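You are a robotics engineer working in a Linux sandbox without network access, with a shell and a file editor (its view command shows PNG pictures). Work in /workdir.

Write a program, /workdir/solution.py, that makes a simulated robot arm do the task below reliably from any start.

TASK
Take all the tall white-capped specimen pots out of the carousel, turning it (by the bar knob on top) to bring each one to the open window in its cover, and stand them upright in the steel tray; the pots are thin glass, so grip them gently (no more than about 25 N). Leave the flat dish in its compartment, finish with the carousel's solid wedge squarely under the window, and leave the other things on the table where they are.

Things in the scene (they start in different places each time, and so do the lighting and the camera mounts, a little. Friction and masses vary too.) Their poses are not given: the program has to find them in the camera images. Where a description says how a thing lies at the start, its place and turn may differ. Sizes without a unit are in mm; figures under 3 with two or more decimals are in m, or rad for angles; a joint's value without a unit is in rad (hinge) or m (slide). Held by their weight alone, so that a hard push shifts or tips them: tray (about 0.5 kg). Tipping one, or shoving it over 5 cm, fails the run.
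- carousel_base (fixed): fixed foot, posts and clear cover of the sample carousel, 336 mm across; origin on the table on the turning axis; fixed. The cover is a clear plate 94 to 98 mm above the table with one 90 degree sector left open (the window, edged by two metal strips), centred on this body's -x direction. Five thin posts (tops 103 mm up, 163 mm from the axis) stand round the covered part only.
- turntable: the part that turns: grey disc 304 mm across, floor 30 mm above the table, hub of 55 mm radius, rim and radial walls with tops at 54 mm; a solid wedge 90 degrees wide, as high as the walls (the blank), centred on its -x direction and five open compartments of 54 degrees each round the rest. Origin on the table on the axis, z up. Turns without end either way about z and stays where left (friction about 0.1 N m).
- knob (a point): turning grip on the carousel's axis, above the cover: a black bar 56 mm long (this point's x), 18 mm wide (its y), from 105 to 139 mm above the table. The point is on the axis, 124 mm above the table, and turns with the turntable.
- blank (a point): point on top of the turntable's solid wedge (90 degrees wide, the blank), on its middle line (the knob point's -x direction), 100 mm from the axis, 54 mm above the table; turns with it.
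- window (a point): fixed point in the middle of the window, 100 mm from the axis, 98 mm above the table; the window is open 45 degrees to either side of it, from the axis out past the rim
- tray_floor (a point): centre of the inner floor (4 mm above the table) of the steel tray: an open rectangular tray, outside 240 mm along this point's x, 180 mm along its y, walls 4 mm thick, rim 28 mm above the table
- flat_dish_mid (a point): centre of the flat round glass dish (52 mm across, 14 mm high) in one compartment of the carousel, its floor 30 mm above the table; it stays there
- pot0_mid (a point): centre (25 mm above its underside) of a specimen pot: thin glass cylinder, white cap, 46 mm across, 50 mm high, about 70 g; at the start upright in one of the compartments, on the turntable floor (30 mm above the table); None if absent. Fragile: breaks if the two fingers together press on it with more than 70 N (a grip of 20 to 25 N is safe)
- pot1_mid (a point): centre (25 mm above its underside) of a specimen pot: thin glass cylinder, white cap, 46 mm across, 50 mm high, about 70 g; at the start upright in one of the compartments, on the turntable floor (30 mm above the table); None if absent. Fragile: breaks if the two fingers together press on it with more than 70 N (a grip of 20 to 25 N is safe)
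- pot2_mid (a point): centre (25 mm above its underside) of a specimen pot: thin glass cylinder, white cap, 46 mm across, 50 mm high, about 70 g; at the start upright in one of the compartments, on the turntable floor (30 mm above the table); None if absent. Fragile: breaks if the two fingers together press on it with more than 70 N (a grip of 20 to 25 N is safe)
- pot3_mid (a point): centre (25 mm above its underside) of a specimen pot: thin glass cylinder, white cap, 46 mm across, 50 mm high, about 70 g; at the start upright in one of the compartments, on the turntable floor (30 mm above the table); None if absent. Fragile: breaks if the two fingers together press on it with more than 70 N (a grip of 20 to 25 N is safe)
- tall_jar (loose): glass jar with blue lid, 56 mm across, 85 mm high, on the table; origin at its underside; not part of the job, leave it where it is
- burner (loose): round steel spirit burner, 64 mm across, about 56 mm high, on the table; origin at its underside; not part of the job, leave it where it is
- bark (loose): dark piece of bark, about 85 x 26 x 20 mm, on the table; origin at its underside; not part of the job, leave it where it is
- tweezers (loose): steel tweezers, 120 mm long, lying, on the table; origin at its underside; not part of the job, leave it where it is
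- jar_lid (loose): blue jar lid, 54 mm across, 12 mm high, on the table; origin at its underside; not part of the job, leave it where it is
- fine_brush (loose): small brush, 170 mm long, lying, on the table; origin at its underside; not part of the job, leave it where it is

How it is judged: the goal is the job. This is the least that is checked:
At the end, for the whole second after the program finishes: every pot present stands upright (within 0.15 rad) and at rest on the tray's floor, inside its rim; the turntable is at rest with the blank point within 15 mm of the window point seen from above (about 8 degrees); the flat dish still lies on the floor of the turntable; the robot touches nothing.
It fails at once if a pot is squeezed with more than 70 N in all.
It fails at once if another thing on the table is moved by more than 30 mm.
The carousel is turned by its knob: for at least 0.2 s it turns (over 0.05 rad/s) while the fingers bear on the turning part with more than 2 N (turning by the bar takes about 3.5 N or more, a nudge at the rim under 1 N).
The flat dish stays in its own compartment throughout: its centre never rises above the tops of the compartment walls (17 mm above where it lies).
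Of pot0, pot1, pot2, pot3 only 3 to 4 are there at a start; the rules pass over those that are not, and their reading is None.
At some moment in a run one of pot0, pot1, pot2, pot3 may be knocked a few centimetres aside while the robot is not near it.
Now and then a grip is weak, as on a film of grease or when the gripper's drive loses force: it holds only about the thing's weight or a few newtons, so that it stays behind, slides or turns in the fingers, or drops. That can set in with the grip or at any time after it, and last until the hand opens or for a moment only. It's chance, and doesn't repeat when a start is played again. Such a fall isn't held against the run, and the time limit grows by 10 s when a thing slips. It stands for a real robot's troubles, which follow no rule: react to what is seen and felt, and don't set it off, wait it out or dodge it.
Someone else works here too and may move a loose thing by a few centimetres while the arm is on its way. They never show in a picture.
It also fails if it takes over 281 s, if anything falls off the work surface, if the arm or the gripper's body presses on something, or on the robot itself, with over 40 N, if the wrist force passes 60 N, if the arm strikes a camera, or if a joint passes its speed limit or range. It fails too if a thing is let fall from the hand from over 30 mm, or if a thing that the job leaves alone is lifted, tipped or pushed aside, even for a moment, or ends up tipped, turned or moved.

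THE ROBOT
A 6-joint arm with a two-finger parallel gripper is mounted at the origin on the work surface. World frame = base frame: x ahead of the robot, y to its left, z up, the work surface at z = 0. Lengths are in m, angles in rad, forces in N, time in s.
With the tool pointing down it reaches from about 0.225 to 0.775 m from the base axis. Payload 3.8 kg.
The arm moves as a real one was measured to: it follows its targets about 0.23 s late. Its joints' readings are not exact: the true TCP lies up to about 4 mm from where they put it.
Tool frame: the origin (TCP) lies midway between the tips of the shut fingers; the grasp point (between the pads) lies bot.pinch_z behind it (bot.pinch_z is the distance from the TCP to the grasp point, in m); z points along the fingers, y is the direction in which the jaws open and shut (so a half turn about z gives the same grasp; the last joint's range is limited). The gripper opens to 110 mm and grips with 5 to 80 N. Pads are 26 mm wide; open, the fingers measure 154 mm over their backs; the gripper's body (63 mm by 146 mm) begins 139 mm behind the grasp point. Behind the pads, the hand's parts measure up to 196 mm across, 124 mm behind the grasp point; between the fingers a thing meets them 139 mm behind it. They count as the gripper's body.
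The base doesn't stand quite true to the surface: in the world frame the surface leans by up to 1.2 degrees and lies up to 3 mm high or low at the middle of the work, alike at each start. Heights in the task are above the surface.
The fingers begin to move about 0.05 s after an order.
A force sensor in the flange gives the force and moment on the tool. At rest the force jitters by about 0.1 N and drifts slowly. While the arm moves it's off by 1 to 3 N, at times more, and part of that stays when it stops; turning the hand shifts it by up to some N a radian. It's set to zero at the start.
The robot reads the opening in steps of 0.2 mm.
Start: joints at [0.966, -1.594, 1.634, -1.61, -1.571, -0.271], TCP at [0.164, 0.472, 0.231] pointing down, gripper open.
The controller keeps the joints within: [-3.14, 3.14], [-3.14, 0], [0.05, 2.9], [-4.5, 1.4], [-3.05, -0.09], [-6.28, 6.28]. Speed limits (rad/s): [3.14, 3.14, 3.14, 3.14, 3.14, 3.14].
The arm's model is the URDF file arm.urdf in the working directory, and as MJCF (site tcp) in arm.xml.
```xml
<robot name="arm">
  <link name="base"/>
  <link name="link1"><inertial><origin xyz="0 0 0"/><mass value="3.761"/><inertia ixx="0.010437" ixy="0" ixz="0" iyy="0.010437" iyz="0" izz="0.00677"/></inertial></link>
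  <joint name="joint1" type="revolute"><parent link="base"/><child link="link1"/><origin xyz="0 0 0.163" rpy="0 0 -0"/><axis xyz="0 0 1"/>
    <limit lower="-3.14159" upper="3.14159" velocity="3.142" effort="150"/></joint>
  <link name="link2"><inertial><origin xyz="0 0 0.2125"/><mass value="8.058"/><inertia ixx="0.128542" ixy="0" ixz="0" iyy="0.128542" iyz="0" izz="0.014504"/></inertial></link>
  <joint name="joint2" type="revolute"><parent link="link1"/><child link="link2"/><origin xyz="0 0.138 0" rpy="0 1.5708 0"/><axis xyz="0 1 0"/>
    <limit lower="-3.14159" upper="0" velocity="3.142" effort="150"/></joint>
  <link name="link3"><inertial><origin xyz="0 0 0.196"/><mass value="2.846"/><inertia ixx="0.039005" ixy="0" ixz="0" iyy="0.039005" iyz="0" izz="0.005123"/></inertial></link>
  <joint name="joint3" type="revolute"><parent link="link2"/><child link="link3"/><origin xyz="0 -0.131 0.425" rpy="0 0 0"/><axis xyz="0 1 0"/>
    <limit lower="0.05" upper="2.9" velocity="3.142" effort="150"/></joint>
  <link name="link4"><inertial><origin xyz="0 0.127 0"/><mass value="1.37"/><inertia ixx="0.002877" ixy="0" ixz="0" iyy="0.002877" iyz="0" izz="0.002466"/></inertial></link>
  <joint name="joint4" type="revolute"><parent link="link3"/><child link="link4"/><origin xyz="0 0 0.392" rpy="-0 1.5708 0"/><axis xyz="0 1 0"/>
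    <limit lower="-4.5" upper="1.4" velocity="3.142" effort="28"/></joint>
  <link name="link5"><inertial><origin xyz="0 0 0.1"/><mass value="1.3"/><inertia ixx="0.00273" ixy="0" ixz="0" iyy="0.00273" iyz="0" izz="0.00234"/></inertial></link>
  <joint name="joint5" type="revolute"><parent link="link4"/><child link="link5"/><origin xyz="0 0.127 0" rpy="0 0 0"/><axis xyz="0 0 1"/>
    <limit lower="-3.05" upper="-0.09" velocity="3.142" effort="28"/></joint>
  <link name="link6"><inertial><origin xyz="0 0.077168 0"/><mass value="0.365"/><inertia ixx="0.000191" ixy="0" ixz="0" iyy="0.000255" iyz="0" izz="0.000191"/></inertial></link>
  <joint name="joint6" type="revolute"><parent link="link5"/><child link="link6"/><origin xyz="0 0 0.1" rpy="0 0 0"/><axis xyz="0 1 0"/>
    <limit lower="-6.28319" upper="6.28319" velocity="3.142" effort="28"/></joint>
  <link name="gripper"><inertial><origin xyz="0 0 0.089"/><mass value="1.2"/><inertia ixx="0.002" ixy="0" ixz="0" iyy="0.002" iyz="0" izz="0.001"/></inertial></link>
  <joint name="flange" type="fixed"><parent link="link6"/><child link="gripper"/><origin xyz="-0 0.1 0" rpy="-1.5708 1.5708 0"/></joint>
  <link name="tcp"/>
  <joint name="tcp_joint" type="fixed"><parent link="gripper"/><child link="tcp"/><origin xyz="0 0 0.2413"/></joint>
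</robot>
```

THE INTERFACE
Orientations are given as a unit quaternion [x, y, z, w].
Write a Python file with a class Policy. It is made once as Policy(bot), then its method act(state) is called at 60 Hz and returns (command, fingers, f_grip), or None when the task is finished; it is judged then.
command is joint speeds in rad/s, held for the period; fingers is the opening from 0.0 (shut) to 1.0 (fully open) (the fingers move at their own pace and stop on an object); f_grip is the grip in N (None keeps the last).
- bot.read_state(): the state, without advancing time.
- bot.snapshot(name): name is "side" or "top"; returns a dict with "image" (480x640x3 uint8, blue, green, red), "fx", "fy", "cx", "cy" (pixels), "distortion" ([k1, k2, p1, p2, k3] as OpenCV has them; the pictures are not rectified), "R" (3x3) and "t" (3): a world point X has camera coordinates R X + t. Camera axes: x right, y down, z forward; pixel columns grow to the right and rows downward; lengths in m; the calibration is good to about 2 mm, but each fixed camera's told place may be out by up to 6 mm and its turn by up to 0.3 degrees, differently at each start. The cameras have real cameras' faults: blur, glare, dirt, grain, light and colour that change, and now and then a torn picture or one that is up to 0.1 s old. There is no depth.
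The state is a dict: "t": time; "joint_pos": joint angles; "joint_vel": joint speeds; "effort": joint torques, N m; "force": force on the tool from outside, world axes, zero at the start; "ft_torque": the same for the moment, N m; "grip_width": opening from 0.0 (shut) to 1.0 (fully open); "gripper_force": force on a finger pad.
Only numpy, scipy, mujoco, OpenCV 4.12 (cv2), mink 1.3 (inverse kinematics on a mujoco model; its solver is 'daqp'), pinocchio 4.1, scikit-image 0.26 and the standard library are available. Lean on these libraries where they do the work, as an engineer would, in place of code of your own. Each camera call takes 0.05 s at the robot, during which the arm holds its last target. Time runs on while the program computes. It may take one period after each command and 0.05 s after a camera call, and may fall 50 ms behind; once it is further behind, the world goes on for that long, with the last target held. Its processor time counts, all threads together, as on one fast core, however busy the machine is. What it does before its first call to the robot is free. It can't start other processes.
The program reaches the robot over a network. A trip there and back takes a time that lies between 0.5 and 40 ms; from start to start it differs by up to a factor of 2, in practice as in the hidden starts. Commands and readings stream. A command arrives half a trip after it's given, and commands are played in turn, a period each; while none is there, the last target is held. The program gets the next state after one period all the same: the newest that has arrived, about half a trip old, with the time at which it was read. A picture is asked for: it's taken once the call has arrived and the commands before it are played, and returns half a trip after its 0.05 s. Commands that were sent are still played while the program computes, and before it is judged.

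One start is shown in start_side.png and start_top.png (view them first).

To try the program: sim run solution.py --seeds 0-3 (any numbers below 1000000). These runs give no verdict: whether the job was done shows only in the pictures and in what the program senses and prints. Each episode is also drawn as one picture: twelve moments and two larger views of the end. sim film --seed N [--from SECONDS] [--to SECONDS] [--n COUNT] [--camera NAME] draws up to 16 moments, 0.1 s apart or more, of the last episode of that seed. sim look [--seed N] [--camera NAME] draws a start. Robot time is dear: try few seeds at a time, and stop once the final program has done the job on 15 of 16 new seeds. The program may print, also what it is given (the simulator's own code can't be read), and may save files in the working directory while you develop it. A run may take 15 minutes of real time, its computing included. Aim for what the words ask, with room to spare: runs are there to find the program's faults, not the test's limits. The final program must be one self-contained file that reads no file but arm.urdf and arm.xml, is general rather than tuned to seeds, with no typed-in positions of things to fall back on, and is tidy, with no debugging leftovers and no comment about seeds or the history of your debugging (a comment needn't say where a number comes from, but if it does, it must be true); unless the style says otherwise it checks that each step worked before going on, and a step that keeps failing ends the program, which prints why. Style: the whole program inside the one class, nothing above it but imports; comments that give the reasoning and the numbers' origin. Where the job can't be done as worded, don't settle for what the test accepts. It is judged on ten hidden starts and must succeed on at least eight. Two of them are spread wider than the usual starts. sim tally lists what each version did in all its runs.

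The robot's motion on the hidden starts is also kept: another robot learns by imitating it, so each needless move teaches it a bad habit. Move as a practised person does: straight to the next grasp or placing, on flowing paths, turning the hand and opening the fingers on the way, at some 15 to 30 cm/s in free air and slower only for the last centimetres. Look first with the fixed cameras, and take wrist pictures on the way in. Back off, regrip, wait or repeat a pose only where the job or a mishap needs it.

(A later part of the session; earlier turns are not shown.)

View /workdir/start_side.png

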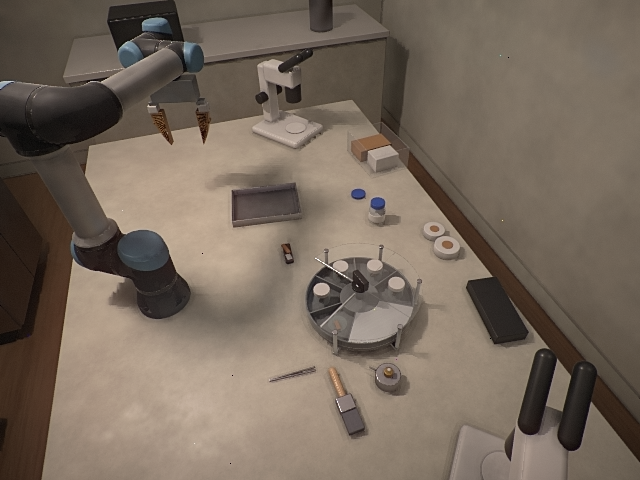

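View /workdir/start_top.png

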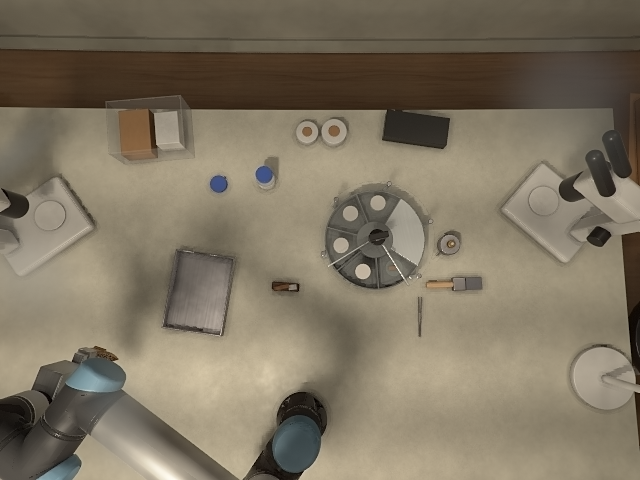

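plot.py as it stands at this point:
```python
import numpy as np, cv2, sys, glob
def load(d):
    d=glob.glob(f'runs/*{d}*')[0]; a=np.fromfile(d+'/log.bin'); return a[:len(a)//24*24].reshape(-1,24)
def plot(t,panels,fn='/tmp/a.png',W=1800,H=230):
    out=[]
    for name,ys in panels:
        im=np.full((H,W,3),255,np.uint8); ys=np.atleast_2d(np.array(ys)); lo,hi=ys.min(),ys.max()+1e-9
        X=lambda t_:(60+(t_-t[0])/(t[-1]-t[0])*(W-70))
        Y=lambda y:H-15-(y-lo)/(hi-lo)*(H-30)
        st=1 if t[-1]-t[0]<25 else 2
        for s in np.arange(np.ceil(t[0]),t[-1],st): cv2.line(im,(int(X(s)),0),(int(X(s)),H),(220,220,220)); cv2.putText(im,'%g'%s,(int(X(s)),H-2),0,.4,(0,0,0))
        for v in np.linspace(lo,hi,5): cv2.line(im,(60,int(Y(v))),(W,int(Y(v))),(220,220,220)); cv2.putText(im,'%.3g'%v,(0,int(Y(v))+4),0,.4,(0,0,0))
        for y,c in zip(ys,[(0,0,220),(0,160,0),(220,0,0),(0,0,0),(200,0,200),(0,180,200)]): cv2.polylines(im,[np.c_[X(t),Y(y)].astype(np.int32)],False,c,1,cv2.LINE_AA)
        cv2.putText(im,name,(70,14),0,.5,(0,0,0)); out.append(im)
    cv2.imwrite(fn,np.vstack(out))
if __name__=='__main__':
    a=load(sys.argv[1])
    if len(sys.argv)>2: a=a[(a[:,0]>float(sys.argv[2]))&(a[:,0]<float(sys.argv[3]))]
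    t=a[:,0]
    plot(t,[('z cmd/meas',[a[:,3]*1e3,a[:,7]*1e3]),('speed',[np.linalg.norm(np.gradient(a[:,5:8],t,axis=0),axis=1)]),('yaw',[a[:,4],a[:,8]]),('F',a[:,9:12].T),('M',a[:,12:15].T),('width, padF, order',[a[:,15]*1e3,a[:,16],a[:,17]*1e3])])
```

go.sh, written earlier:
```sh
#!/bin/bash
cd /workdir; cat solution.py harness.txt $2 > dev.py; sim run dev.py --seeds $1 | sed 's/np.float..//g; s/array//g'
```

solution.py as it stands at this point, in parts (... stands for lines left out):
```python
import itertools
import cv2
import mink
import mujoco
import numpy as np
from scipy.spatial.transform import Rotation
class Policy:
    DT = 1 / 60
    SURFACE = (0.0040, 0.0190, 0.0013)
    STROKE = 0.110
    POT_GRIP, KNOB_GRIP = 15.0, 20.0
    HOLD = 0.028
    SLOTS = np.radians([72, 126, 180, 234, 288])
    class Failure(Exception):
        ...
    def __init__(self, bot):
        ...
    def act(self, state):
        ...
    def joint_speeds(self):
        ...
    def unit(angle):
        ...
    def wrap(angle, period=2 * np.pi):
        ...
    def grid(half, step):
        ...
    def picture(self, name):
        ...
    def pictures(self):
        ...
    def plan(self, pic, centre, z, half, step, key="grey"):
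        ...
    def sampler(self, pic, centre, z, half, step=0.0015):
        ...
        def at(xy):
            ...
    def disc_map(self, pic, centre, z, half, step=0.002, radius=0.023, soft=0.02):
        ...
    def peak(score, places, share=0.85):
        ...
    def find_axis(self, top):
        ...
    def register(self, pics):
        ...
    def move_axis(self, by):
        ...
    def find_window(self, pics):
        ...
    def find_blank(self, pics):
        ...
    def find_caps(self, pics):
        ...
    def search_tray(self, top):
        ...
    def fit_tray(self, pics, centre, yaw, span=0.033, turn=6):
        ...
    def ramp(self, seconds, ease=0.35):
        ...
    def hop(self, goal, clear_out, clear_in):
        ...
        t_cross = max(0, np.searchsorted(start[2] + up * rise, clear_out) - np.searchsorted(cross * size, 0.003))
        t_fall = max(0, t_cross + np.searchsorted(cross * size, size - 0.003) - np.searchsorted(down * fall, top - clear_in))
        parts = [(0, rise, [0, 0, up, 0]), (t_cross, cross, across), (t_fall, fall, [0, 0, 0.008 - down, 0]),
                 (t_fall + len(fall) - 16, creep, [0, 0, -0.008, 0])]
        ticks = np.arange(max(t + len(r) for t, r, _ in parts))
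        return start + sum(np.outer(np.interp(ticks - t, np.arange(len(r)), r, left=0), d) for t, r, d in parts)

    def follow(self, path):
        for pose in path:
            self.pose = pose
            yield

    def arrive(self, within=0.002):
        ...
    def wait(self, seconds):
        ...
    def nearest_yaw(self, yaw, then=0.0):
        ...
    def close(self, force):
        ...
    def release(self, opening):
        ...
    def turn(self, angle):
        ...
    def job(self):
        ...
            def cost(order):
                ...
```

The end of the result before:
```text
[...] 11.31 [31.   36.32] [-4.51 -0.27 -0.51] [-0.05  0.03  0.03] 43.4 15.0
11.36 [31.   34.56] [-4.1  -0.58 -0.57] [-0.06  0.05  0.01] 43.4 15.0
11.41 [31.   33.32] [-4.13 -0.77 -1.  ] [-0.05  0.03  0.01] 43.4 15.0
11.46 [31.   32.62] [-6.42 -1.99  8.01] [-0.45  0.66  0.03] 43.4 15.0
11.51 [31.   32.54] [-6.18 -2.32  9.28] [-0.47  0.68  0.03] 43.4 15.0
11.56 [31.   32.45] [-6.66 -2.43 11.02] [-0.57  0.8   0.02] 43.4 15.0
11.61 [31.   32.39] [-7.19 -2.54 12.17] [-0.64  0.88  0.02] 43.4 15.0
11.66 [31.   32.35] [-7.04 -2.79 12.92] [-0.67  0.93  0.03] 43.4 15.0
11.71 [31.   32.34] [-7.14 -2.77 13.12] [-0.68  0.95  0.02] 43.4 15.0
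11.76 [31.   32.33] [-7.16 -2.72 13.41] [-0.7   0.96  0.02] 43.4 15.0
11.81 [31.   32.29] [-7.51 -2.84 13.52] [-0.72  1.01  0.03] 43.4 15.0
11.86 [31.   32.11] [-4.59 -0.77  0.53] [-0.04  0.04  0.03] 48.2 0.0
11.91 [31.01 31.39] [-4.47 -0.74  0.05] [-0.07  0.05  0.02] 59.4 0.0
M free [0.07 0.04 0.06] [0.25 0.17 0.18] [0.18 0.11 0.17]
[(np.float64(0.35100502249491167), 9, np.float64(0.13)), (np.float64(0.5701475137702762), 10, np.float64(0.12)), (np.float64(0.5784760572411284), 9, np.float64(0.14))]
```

```bash
cd /workdir; python3 - <<'E'
s=open('solution.py').read()
i=s.index("    def follow(self, path):")
s=s[:i]+'''    def follow(self, path, opening=None, holding=False):
        for n, pose in enumerate(path):
            if holding and self.width < 0.036:
                return False
            if opening is not None and n == len(path) // 3:
                self.opening = opening
            self.pose = pose
            yield
        return True

    def arrive(self, within=0.001):
        for _ in range(40):
            if np.linalg.norm(self.here - self.pose[:3]) < within:
                return
            yield

    def wait(self, seconds):
        for _ in range(round(seconds / self.DT)):
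            yield

    def nearest_yaw(self, yaw, then=0.0):
        options = self.pose[3] + self.wrap(yaw - self.pose[3], np.pi) + np.pi * np.arange(-2, 3)
        wrist = self.target.q[5] - (options - self.pose[3])
        fits = np.maximum(abs(wrist), abs(wrist - then)) < 5.2
        return min(options[fits], key=lambda y: abs(y - self.pose[3]))

    def close(self, force):
        self.grip = force
        widths = []
        for _ in range(120):
            widths.append(self.width)
            self.opening = max(0.0, self.opening - 0.075 * self.DT)
            if len(widths) > 18 and widths[-5] - widths[-1] < 0.0005:
                break
            yield
        self.opening = 0.0

    def release(self, opening):
        self.opening = opening
        yield from self.wait(0.05)

    # ---- job
    def feel_axis(self):
        mx, my, _ = np.asarray(self.state["ft_torque"]) @ self.lean
        bar = self.here[:2] + np.array([-my, mx]) / 0.335 / 25000
        jaw = self.unit(self.heading + np.pi / 2)
        self.certainty += 10 * np.outer(jaw, jaw)
        self.move_axis(np.linalg.solve(self.certainty, 10 * jaw * (jaw @ (bar - self.axis))))
        return (bar - self.axis) @ self.unit(self.heading)

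    def turn(self, angle):
        yaw = self.nearest_yaw(self.blank, angle)
        yield from self.follow(self.hop([*self.axis, 0.113, yaw], 0.110, 0.147), 0.048)
        yield from self.arrive(0.004)
        yield from self.close(self.KNOB_GRIP)
        print("knob", self.state["t"], self.width)
        for share in np.r_[self.ramp(abs(angle) / 1.3, 0.5), np.ones(16)]:
            along = self.feel_axis()
            now = yaw + share * angle
            goal = self.axis + along * self.unit(now)
            self.pose = np.array([*(self.pose[:2] + 0.3 * (goal - self.pose[:2])), 0.113, now])
            yield
        self.blank += angle
        print("turned", self.state["t"], self.width, self.axis, self.shift, along)
        yield from self.release(0.048)

    def job(self):
        self.certainty = np.eye(2)
        self.target.update(self.state["joint_pos"])
        self.pose = np.r_[self.here, self.heading]
        pics = self.pictures()
        self.axis, _ = self.find_axis(pics[0])
        self.register(pics)
        self.window, _ = self.find_window(pics)
        self.blank, _ = self.find_blank(pics)
        caps = self.find_caps(pics)
        centre, yaw, _ = self.search_tray(pics[0])
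        self.tray, self.tray_yaw, _ = self.fit_tray(pics, centre, yaw)
        todo = [k for k in range(5) if caps[k, 0] > 0.45]
        print(self.axis, self.shift, np.degrees([self.window, self.blank]), todo)
        spots = [(0.06, 0.04), (-0.06, 0.04), (0.06, -0.04), (-0.06, -0.04)]
        self.tray_yaw = self.wrap(self.tray_yaw, np.pi)
        while todo:
            def cost(order):
                stops = np.r_[self.window - self.blank, caps[list(order), 2], 0]
                return abs(self.wrap(np.diff(stops))).sum()
            k = min(itertools.permutations(todo), key=cost)[0]
            angle = self.wrap(self.window - self.blank - caps[k, 2])
            if abs(angle) > 0.17:
                yield from self.turn(angle)
                pics = [self.picture("side")]
                b = self.find_blank(pics)
                new = self.find_caps(pics)[k]
                print("check", np.degrees(self.wrap(b[0] - self.blank)), b[1], new, caps[k])
                if new[0] > 0.5:
                    caps[k] = new
            bearing = self.blank + caps[k, 2]
            yield from self.follow(self.hop([*(self.axis + caps[k, 1] * self.unit(bearing)), 0.030 + self.HOLD,
                                             self.nearest_yaw(bearing)], 0.145, 0.135), 0.070)
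            yield from self.arrive(0.003)
            yield from self.close(self.POT_GRIP)
            print("pot", self.state["t"], self.width)
            old = self.tray
            self.tray, self.tray_yaw, sc = self.fit_tray(self.pictures(), self.tray, self.tray_yaw, 0.045, 9)
            print("tray", self.tray - old, sc)
            x, y = spots.pop(0)
            spot = self.tray + x * self.unit(self.tray_yaw) + y * self.unit(self.tray_yaw + np.pi / 2)
            held = yield from self.follow(self.hop([*spot, 0.004 + self.HOLD + 0.0005, self.nearest_yaw(self.tray_yaw)], 0.130, 0.125), holding=True)
            if not held:
                print("LOST", self.state["t"], self.here)
                yield from self.follow(self.hop([0.25, 0.45, 0.2, self.pose[3]], 0.15, 0.2))
                yield from self.arrive()
                self.pictures()
                return
            yield from self.arrive(0.0015)
            print("put", self.state["t"], self.width)
            yield from self.release(0.062)
            todo.remove(k)
            pics = self.pictures()
            self.blank, _ = self.find_blank(pics)
            caps = self.find_caps(pics)
            print(np.degrees(self.blank), caps[:, 0])
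        yield from self.turn(self.wrap(self.window - self.blank))
        self.pictures()
        yield from self.follow(self.pose + np.outer(self.ramp(0.3), [0, 0, 0.06, 0]))
        yield from self.arrive()
'''
open('solution.py','w').write(s)
E
./go.sh 2-9 > o1.txt; grep -E "^seed|peaks|DIR|LOST|check|turned|tray" o1.txt | cut -c1-200
```

```text
seed 2: ran (50.82 s)
  peaks (forces smoothed over 0.04 s; joint_speed as a share of its limit): {'wrist_N': 15.13, 'joint_speed': 0.57}; upsets: ['tray was moved 19 mm at 9.1 s']
    DIR runs/r15884525_12863
    turned 4.925 0.016607511312217195 [ 0.5778 -0.0465] {'top': ([0.0063, 0.0018]), 'side': ([0.0052, 0.0043])} -0.0059705851518327396
    check 1.7334296889800405 5.1384497 [0.8088 0.1041 3.0856] [0.8025 0.1037 3.0671]
    tray [-0.006  -0.0015] 4.4484253
    turned 15.4833 0.016607511312217195 [ 0.5769 -0.0465] {'top': ([0.0072, 0.0018]), 'side': ([0.006 , 0.0042])} -0.0008321605197183719
    check -1.1358021628375514 3.543016 [0.8162 0.1031 2.1854] [0.6759 0.1025 2.2142]
    tray [ 0.0165 -0.009 ] 4.31839
    turned 26.1833 0.016607511312217195 [ 0.5769 -0.0465] {'top': ([0.0072, 0.0018]), 'side': ([0.0061, 0.0043])} -5.749799346686778e-05
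    check 109.0605647203718 3.0894475 [0.6665 0.1048 1.2183] [0.6951 0.1041 1.2402]
    tray [0. 0.] 4.3840265
    turned 37.7583 0.016607511312217195 [ 0.5769 -0.0465] {'top': ([0.0073, 0.0018]), 'side': ([0.0061, 0.0043])} -0.00014981215267212902
    check 0.5616800908420028 3.7843595 [ 0.8655  0.111  -1.2687] [ 0.7883  0.1088 -1.2294]
    tray [0. 0.] 4.5955486
    turned 48.25 0.016607511312217195 [ 0.5769 -0.0465] {'top': ([0.0073, 0.0018]), 'side': ([0.0061, 0.0043])} 5.3998885819257295e-05
seed 3: ran (36.93 s)
  peaks (forces smoothed over 0.04 s; joint_speed as a share of its limit): {'wrist_N': 5.35, 'joint_speed': 0.63}; upsets: ['tray was moved 25 mm at 1.4 s', 'pot3 knocked at 34.5 s']
    DIR runs/r15884525_12865
    turned 5.7333 0.016607511312217195 [ 0.4913 -0.2261] {'top': ([-0.001 , -0.0013]), 'side': ([-0.0013, -0.0029])} 0.001982406546114567
    check 0.19517376028789274 4.2740874 [0.8576 0.1042 1.2723] [0.6465 0.1048 1.26  ]
    tray [-0.0115  0.0231] 4.017907
    turned 17.4 0.016607511312217195 [ 0.4913 -0.2261] {'top': ([-0.0009, -0.0012]), 'side': ([-0.0013, -0.0029])} -9.550662111355653e-05
    check 110.69100881724637 4.08737 [0.807  0.0994 2.2261] [0.7143 0.1013 2.2112]
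    tray [0. 0.] 3.927762
    turned 29.05 0.016607511312217195 [ 0.4913 -0.2261] {'top': ([-0.0009, -0.0012]), 'side': ([-0.0013, -0.0029])} -3.301207442001792e-05
    check 0.5675019454361703 3.1421077 [ 0.823   0.0982 -3.0999] [ 0.6558  0.1    -3.1142]
    tray [0. 0.] 3.9105012
    LOST 32.1583 [ 0.3936 -0.2345  0.0829]
seed 4: ran (51.03 s)
  peaks (forces smoothed over 0.04 s; joint_speed as a share of its limit): {'wrist_N': 28.02, 'joint_speed': 0.54}
    DIR runs/r15884524_12866
    turned 5.05 0.016607511312217195 [ 0.5533 -0.129 ] {'top': ([-0.0039,  0.0026]), 'side': ([-0.0039, -0.0017])} 0.0021904057182656833
    check 0.371477148628939 4.4329643 [0.8031 0.1017 2.2418] [0.7857 0.1012 2.2231]
    tray [ 0.0045 -0.0016] 3.4365196
    turned 16.15 0.016607511312217195 [ 0.5537 -0.1287] {'top': ([-0.0043,  0.0023]), 'side': ([-0.0043, -0.002 ])} 0.0004118750243224001
    check 0.5167241983287452 4.8903756 [ 0.7807  0.1107 -3.0718] [ 0.6956  0.1103 -3.0977]
    tray [-0.0015  0.    ] 3.2588475
    turned 26.95 0.016607511312217195 [ 0.5536 -0.1287] {'top': ([-0.0042,  0.0023]), 'side': ([-0.0042, -0.002 ])} -0.00010679765310987648
    check 1.0082573065632252 4.470372 [ 0.7583  0.111  -2.1661] [ 0.6321  0.1105 -2.199 ]
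    tray [0.     0.0015] 3.496498
    turned 37.6 0.016607511312217195 [ 0.5536 -0.1287] {'top': ([-0.0042,  0.0023]), 'side': ([-0.0042, -0.002 ])} 3.680212018679787e-05
    check 2.294597085490174 4.8686504 [ 0.742   0.105  -1.2277] [ 0.653   0.1045 -1.2515]
    tray [ 0.0015 -0.0015] 3.4613059
    turned 48.4333 0.016607511312217195 [ 0.5536 -0.1288] {'top': ([-0.0042,  0.0023]), 'side': ([-0.0042, -0.0019])} 7.469834549472725e-05
seed 5: ran (42.26 s)
  peaks (forces smoothed over 0.04 s; joint_speed as a share of its limit): {'wrist_N': 4.68, 'joint_speed': 0.55}
    DIR runs/r15884524_12869
    turned 5.6833 0.016607511312217195 [ 0.5798 -0.0494] {'top': ([-0.0009,  0.0008]), 'side': ([-0.0014,  0.0006])} 0.0010590809171110798
    check 1.1540727166227334 3.8917706 [ 0.8118  0.1028 -2.2133] [ 0.7648  0.1008 -2.2139]
    tray [ 0.0018 -0.0011] 2.449206
    turned 16.9 0.016607511312217195 [ 0.5798 -0.0494] {'top': ([-0.0009,  0.0008]), 'side': ([-0.0014,  0.0006])} -2.5592036234341328e-05
    check -1.3655935873838925 4.9057074 [0.8333 0.1035 3.1092] [ 0.618   0.1039 -3.1305]
    tray [0. 0.] 2.3227434
    turned 28.6333 0.016607511312217195 [ 0.5798 -0.0494] {'top': ([-0.0009,  0.0008]), 'side': ([-0.0014,  0.0006])} -5.671767661483831e-05
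    check -109.24955673288117 4.190427 [0.706  0.1011 1.1636] [0.682  0.1004 1.2174]
    tray [0. 0.] 2.465096
    turned 39.6667 0.016607511312217195 [ 0.5798 -0.0494] {'top': ([-0.0009,  0.0008]), 'side': ([-0.0014,  0.0006])} -7.216305043620123e-06
seed 6: ran (44.63 s)
  peaks (forces smoothed over 0.04 s; joint_speed as a share of its limit): {'wrist_N': 17.48, 'joint_speed': 0.56}; upsets: ['pot1 knocked at 20.4 s']
    DIR runs/r15986736_16380
    turned 6.5 0.016607511312217195 [ 0.5676 -0.1407] {'top': ([-0.0005,  0.0006]), 'side': ([0.0044, 0.0034])} -0.0010825169388628455
    check 1.3421400545321436 5.5875916 [0.7845 0.1006 3.1368] [0.7636 0.0982 3.0952]
    tray [-0.0009 -0.0019] 4.6178546
    turned 18.6417 0.016607511312217195 [ 0.5676 -0.1407] {'top': ([-0.0005,  0.0006]), 'side': ([0.0044, 0.0034])} -1.1154492727583934e-05
    check 1.4004666701408102 4.7211094 [ 0.7622  0.1032 -2.2141] [ 0.5975  0.1029 -2.2445]
    tray [-0.0006  0.0014] 4.603321
    turned 30.2 0.016607511312217195 [ 0.5676 -0.1407] {'top': ([-0.0005,  0.0006]), 'side': ([0.0044, 0.0034])} 7.130250772044228e-05
    check 1.7844137673642455 4.8405647 [ 0.7874  0.1053 -1.2643] [ 0.6219  0.1051 -1.2953]
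    tray [-0.0006  0.0014] 4.6381454
    turned 42.0583 0.016607511312217195 [ 0.5676 -0.1407] {'top': ([-0.0006,  0.0006]), 'side': ([0.0044, 0.0035])} 2.2835587778649724e-05
seed 7: ran (52.81 s)
  peaks (forces smoothed over 0.04 s; joint_speed as a share of its limit): {'wrist_N': 36.55, 'joint_speed': 0.55}; upsets: ['pot1 knocked at 34.3 s']
    DIR runs/r15991616_16515
    turned 5.4917 0.016607511312217195 [ 0.5123 -0.1652] {'top': ([-0.0025, -0.0015]), 'side': ([-0.0057,  0.0011])} 3.3756129190653076e-05
    check 1.0505591526301705 3.5205865 [ 0.856   0.104  -1.2021] [ 0.6994  0.1028 -1.2034]
    tray [0.0031 0.0012] 5.0755463
    turned 16.5417 0.016607511312217195 [ 0.5123 -0.1653] {'top': ([-0.0025, -0.0014]), 'side': ([-0.0057,  0.0012])} -0.00010893482894560485
    check -0.43955135319902366 3.8365617 [ 0.8333  0.0969 -2.2236] [ 0.7268  0.0992 -2.2068]
    tray [-0.0002 -0.0015] 5.018478
    turned 27.425 0.016607511312217195 [ 0.5123 -0.1653] {'top': ([-0.0025, -0.0014]), 'side': ([-0.0057,  0.0012])} -8.542827306806634e-05
    check -56.244257347165714 3.7083175 [0.8455 0.1079 3.1383] [ 0.6503  0.11   -3.1284]
    tray [0. 0.] 4.9834313
    turned 39.2083 0.016607511312217195 [ 0.5123 -0.1653] {'top': ([-0.0025, -0.0013]), 'side': ([-0.0057,  0.0012])} -6.644358786636223e-05
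    check -161.81831924812806 2.4372966 [0.8055 0.1023 1.2132] [0.1834 0.0724 1.2074]
    tray [0. 0.] 5.415368
    turned 50.2417 0.016607511312217195 [ 0.5123 -0.1653] {'top': ([-0.0025, -0.0013]), 'side': ([-0.0057,  0.0012])} -3.667402630365385e-05
seed 8: ran (43.08 s)
  peaks (forces smoothed over 0.04 s; joint_speed as a share of its limit): {'wrist_N': 13.27, 'joint_speed': 0.62}; upsets: ['tray was moved 16 mm at 10.2 s', 'pot3 knocked at 21.1 s']
    DIR runs/r16012822_17198
    turned 5.3667 0.016607511312217195 [ 0.5872 -0.1508] {'top': ([0.0002, 0.0005]), 'side': ([-0.0036, -0.009 ])} 0.0003199576285149048
    check 1.5304348091753666 4.8116107 [0.7015 0.1059 1.2581] [0.7907 0.1063 1.231 ]
    tray [0.0012 0.0017] 3.3842077
    turned 17.5 0.016607511312217195 [ 0.5871 -0.1507] {'top': ([0.0004, 0.0004]), 'side': ([-0.0034, -0.0091])} 8.494990076198501e-05
    check 1.6114525963984465 4.167307 [ 0.7231  0.1011 -3.0871] [ 0.7225  0.1021 -3.1309]
    tray [0.0085 0.0135] 3.7617345
    turned 28.75 0.016607511312217195 [ 0.5871 -0.1508] {'top': ([0.0004, 0.0004]), 'side': ([-0.0034, -0.0091])} -3.07228720939415e-05
    check 1.4240045351116524 4.7619753 [ 0.7138  0.0796 -2.1289] [ 0.6363  0.0809 -2.1743]
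    tray [0. 0.] 4.300947
    turned 40.4833 0.016607511312217195 [ 0.5871 -0.1508] {'top': ([0.0004, 0.0004]), 'side': ([-0.0034, -0.0091])} 2.0314737539357118e-05
seed 9: stopped at 40.01 s: the force at the wrist passed 60 N (40.01 s)
  peaks (forces smoothed over 0.04 s; joint_speed as a share of its limit): {'wrist_N': 64.1, 'joint_speed': 0.6}; upsets: ['tray was moved 22 mm at 10.8 s']
    DIR runs/r16016550_17265
    turned 5.4083 0.016607511312217195 [ 0.5054 -0.2424] {'top': ([0.0073, 0.002 ]), 'side': ([-0.0045, -0.0003])} -0.003291201419813648
    check 0.45250602577110144 4.376684 [ 0.8206  0.0979 -2.2442] [ 0.7719  0.0971 -2.261 ]
    tray [-0.0039 -0.0017] 3.388311
    turned 17.85 0.016607511312217195 [ 0.505  -0.2422] {'top': ([0.0077, 0.0018]), 'side': ([-0.0041, -0.0005])} -0.0004258161427908047
    check -1.8333303581562324 2.9856668 [0.8288 0.1012 3.1261] [ 0.5955  0.1046 -3.1212]
    tray [-0.0191 -0.012 ] 3.1060562
    turned 30.3583 0.016607511312217195 [ 0.5051 -0.2423] {'top': ([0.0076, 0.0019]), 'side': ([-0.0042, -0.0005])} 2.6910658795271243e-05
    check -109.60926371138537 3.8079932 [0.8266 0.0971 2.1386] [0.6521 0.0998 2.1885]
    tray [0. 0.] 3.3354025
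seed 2 drawn, picture: /workdir/pics/film_36_2.png
seed 3 drawn, picture: /workdir/pics/film_36_3.png
seed 4 drawn, picture: /workdir/pics/film_36_4.png
seed 5 drawn, picture: /workdir/pics/film_36_5.png
seed 6 drawn, picture: /workdir/pics/film_36_6.png
seed 7 drawn, picture: /workdir/pics/film_36_7.png
seed 8 drawn, picture: /workdir/pics/film_36_8.png
seed 9 drawn, picture: /workdir/pics/film_36_9.png
```

```bash
cd /workdir; cat > an2.py <<'E'
from plot import *
np.set_printoptions(precision=2,suppress=True,linewidth=200)
a=load(sys.argv[1]); t=a[:,0]
if len(sys.argv)>2:
  for r in a[(t>float(sys.argv[2]))&(t<float(sys.argv[3]))][::int(sys.argv[4]) if len(sys.argv)>4 else 3]: print(r[0].round(2),r[1:4]*1e3,r[4].round(2),r[5:8]*1e3,r[9:12],r[12:15],(r[15]*1e3).round(1),r[16].round(1),(r[17]*1e3).round())
else:
  f=np.linalg.norm(a[:,9:12],axis=1); m=(np.abs(a[:,11])>9)|(np.linalg.norm(a[:,12:14],axis=1)>3); i=np.flatnonzero(m)
  for g in np.split(i,np.flatnonzero(np.diff(i)>20)+1):
    if len(g): j=g[f[g].argmax()]; r=a[j]; print(t[g[0]].round(2),t[g[-1]].round(2),r[5:8]*1e3,r[9:12],r[12:15],(r[15]*1e3).round(1))
E
for d in 12866 16380 16515 17198 17265 12863; do echo $d; python3 an2.py $d; done; python3 an2.py 12865 30.6 32.3; python3 an2.py 17265 39.3 41
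```

View /workdir/pics/film_36_9.png

```text
12866
4.0 4.42 [ 550.89 -129.64  113.56] [ 23.99 -20.46 -17.49] [-7.08 -7.86 -0.14] 16.8
16380
4.08 4.32 [ 567.75 -139.59  112.87] [-18.3   -4.42   5.33] [-1.43  4.85  0.09] 17.4
12.6 13.15 [596.32 427.03  34.42] [-1.08 -5.14 17.2 ] [-0.77  1.11 -0.1 ] 43.0
16515
3.99 4.41 [ 511.   -165.47  113.47] [ 30.07   2.6  -13.92] [ 0.37 -9.8  -0.25] 17.4
35.26 35.56 [ 513.74 -161.34  133.41] [-8.07 16.22 50.63] [ 5.    3.44 -0.32] 48.0
17198
4.17 4.48 [ 586.97 -151.94  113.06] [16.14 15.31 -0.88] [ 4.66 -2.96 -0.18] 18.0
11.59 11.59 [448.71 285.44  33.8 ] [7.02 3.43 9.94] [-0.33  0.75 -0.12] 43.0
17265
4.28 4.56 [ 508.76 -242.57  113.2 ] [ -7.21 -19.16  -3.79] [-5.64  1.14 -0.07] 17.4
39.94 39.98 [ 506.51 -238.27  133.67] [-14.01  22.48  60.02] [ 6.69  3.68 -0.47] 47.8
12863
3.81 4.14 [583.75 -45.82 113.17] [ -1.76 -20.72  -2.18] [-6.36 -0.06  0.02] 17.4
30.61 [ 393.48 -234.4    58.94] -3.06 [ 394.22 -234.66   78.35] [ 0.2  -2.56 -0.16] [-0.07  0.01  0.  ] 70.0 0.0 70.0
30.66 [ 393.48 -234.4    58.19] -3.06 [ 393.97 -234.59   73.33] [ 0.66 -2.43  0.11] [-0.08  0.02  0.02] 70.0 0.0 70.0
30.71 [ 393.48 -234.4    58.  ] -3.06 [ 393.78 -234.53   69.32] [ 0.96 -1.8   0.28] [-0.06  0.01  0.02] 70.0 0.0 70.0
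30.76 [ 393.48 -234.4    58.  ] -3.06 [ 393.67 -234.5    66.15] [ 0.44 -2.08 -0.32] [-0.06 -0.    0.02] 70.0 0.0 70.0
30.81 [ 393.48 -234.4    58.  ] -3.06 [ 393.61 -234.46   63.75] [ 0.11 -1.24 -0.09] [-0.06  0.03  0.01] 70.0 0.0 70.0
30.86 [ 393.48 -234.4    58.  ] -3.06 [ 393.59 -234.47   61.95] [ 0.61 -1.5   0.11] [-0.08  0.    0.  ] 70.0 0.0 70.0
30.91 [ 393.48 -234.4    58.  ] -3.06 [ 393.52 -234.42   60.62] [ 0.25 -1.93  0.04] [-0.07  0.02  0.02] 70.0 0.0 69.0
30.96 [ 393.48 -234.4    58.  ] -3.06 [ 393.49 -234.39   59.73] [ 0.5  -1.47  0.25] [-0.08  0.    0.01] 70.0 0.0 65.0
31.01 [ 393.48 -234.4    58.  ] -3.06 [ 393.47 -234.39   59.13] [ 0.39 -1.53  0.02] [-0.07  0.01  0.01] 69.8 0.0 61.0
31.06 [ 393.48 -234.4    58.  ] -3.06 [ 393.48 -234.39   58.74] [ 0.83 -1.78  0.21] [-0.05  0.    0.01] 67.6 0.0 57.0
31.11 [ 393.48 -234.4    58.  ] -3.06 [ 393.46 -234.4    58.48] [ 0.74 -1.5   0.26] [-0.07  0.02  0.02] 64.4 0.0 54.0
31.16 [ 393.48 -234.4    58.  ] -3.06 [ 393.46 -234.4    58.32] [ 0.51 -1.78  0.3 ] [-0.08  0.    0.01] 61.0 0.0 50.0
31.21 [ 393.48 -234.4    58.  ] -3.06 [ 393.47 -234.4    58.2 ] [ 0.55 -1.6   0.11] [-0.06  0.01  0.02] 57.2 0.0 46.0
31.26 [ 393.48 -234.4    58.  ] -3.06 [ 393.47 -234.42   58.14] [ 0.49 -1.52 -0.12] [-0.07  0.01  0.01] 53.6 0.0 42.0
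31.31 [ 393.48 -234.4    58.  ] -3.06 [ 393.47 -234.41   58.08] [ 0.54 -1.55  0.13] [-0.06  0.01  0.01] 49.8 0.0 39.0
31.36 [ 393.48 -234.4    58.  ] -3.06 [ 393.48 -234.37   58.04] [ 0.6  -1.53 -0.29] [-0.05  0.01  0.01] 46.0 0.0 35.0
31.41 [ 393.48 -234.4    58.  ] -3.06 [ 393.47 -234.4    58.04] [ 0.25 -1.39  0.45] [-0.01  0.04  0.  ] 43.4 15.0 31.0
31.46 [ 393.48 -234.4    58.01] -3.06 [ 393.47 -234.39   58.03] [ 0.43 -1.39  0.73] [0.05 0.06 0.01] 43.4 15.0 0.0
31.69 [ 393.48 -234.4    58.32] -3.06 [ 393.47 -234.4    58.01] [ 0.42 -1.49  0.52] [-0.02  0.01  0.  ] 45.0 2.3 0.0
31.74 [ 393.48 -234.4    59.94] -3.06 [ 393.47 -234.39   58.  ] [ 0.68 -1.48  0.45] [-0.04 -0.01  0.02] 45.0 2.3 0.0
31.79 [ 393.48 -234.4    63.99] -3.06 [ 393.47 -234.4    58.01] [ 0.41 -1.48  0.12] [-0.04  0.    0.01] 45.0 2.3 0.0
31.84 [ 393.48 -234.4    70.98] -3.06 [ 393.45 -234.37   58.09] [ 0.68 -1.68 -0.39] [-0.1  -0.01  0.02] 45.0 2.3 0.0
31.89 [ 393.48 -234.4    80.4 ] -3.06 [ 393.4  -234.35   58.51] [ 0.66 -1.96 -1.06] [-0.13 -0.01 -0.  ] 45.0 2.3 0.0
31.94 [ 393.48 -234.4    91.13] -3.06 [ 393.34 -234.3    59.74] [ 0.63 -2.12 -1.67] [-0.13 -0.01  0.03] 45.0 2.3 0.0
31.99 [ 393.48 -234.38  102.16] -3.06 [ 393.32 -234.28   62.35] [ 0.26 -1.84 -1.69] [-0.12 -0.02  0.02] 44.8 2.3 0.0
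32.04 [ 393.57 -234.08  113.2 ] -3.06 [ 393.32 -234.27   66.61] [-0.22 -2.3  -1.85] [-0.06  0.01  0.01] 44.6 2.3 0.0
32.09 [ 393.9  -232.84  124.11] -3.06 [ 393.39 -234.34   72.61] [ 0.13 -2.09 -2.28] [-0.03  0.02  0.02] 44.2 2.3 0.0
32.14 [ 394.7  -229.86  134.1 ] -3.06 [ 393.53 -234.45   80.1 ] [ 0.43 -2.24 -0.92] [-0.04  0.01  0.02] 41.8 0.5 0.0
32.19 [ 394.7  -229.86  134.24] -3.06 [ 393.71 -234.56   88.71] [-0.24 -1.94 -1.05] [-0.1   0.    0.03] 16.2 0.0 0.0
32.24 [ 394.7  -229.84  135.3 ] -3.06 [ 393.97 -234.34   98.06] [ 0.27 -2.44 -1.46] [-0.14  0.01  0.02] 5.6 0.0 0.0
32.29 [ 394.63 -229.53  138.49] -3.06 [ 394.33 -233.75  107.46] [ 1.27 -1.57  0.53] [-0.1  -0.01  0.02] 2.0 0.0 0.0
39.31 [ 510.2  -185.12  167.  ] -3.81 [ 519.03 -103.83  167.  ] [-4.72 -1.29 -1.27] [-0.04 -0.02 -0.1 ] 48.0 0.0 48.0
39.36 [ 508.92 -199.47  166.92] -3.81 [ 517.71 -118.7   167.03] [-4.57 -1.29 -0.05] [-0.03 -0.02 -0.1 ] 48.0 0.0 48.0
39.41 [ 507.74 -212.59  166.26] -3.82 [ 516.37 -133.54  167.06] [-4.67 -0.52  0.37] [-0.04 -0.02 -0.09] 48.0 0.0 48.0
39.46 [ 506.74 -223.65  164.21] -3.83 [ 515.03 -148.37  167.09] [-5.35 -2.31  0.74] [-0.05 -0.02 -0.11] 48.0 0.0 48.0
39.51 [ 505.99 -232.05  160.06] -3.83 [ 513.7  -163.05  167.05] [-5.01 -1.19 -1.61] [-0.08 -0.03 -0.1 ] 48.0 0.0 48.0
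39.56 [ 505.49 -237.61  153.61] -3.84 [ 512.43 -177.33  166.87] [-4.9  -0.94 -1.54] [-0.11  0.   -0.11] 48.0 0.0 48.0
39.61 [ 505.22 -240.66  145.44] -3.84 [ 511.14 -190.75  166.17] [-3.89 -2.41 -0.09] [-0.18 -0.01 -0.1 ] 48.0 0.0 48.0
39.66 [ 505.1  -241.93  136.98] -3.84 [ 509.95 -202.89  164.57] [-4.54 -3.05  0.62] [-0.21 -0.01 -0.09] 48.0 0.0 48.0
39.71 [ 505.08 -242.24  129.76] -3.84 [ 508.89 -213.3   161.7 ] [-5.18 -2.17 -0.23] [-0.25  0.01 -0.09] 48.0 0.0 48.0
39.76 [ 505.07 -242.26  124.3 ] -3.84 [ 507.96 -221.71  157.39] [-5.77 -2.21  0.32] [-0.24 -0.02 -0.09] 48.0 0.0 48.0
39.81 [ 505.07 -242.26  120.45] -3.84 [ 507.18 -228.11  151.86] [-5.95 -3.28 -0.36] [-0.23  0.02 -0.11] 48.0 0.0 48.0
39.86 [ 505.07 -242.26  117.95] -3.84 [ 506.59 -232.74  145.75] [-5.22 -2.46 -0.06] [-0.2  -0.   -0.09] 48.0 0.0 48.0
39.91 [ 505.07 -242.26  116.25] -3.84 [ 506.12 -235.96  139.64] [-4.84 -2.56 -0.7 ] [-0.15 -0.   -0.11] 48.0 0.0 48.0
39.96 [ 505.07 -242.26  114.78] -3.84 [ 506.25 -237.86  134.64] [-10.32  16.01  44.09] [ 4.9   2.22 -0.37] 48.0 22.6 48.0
```

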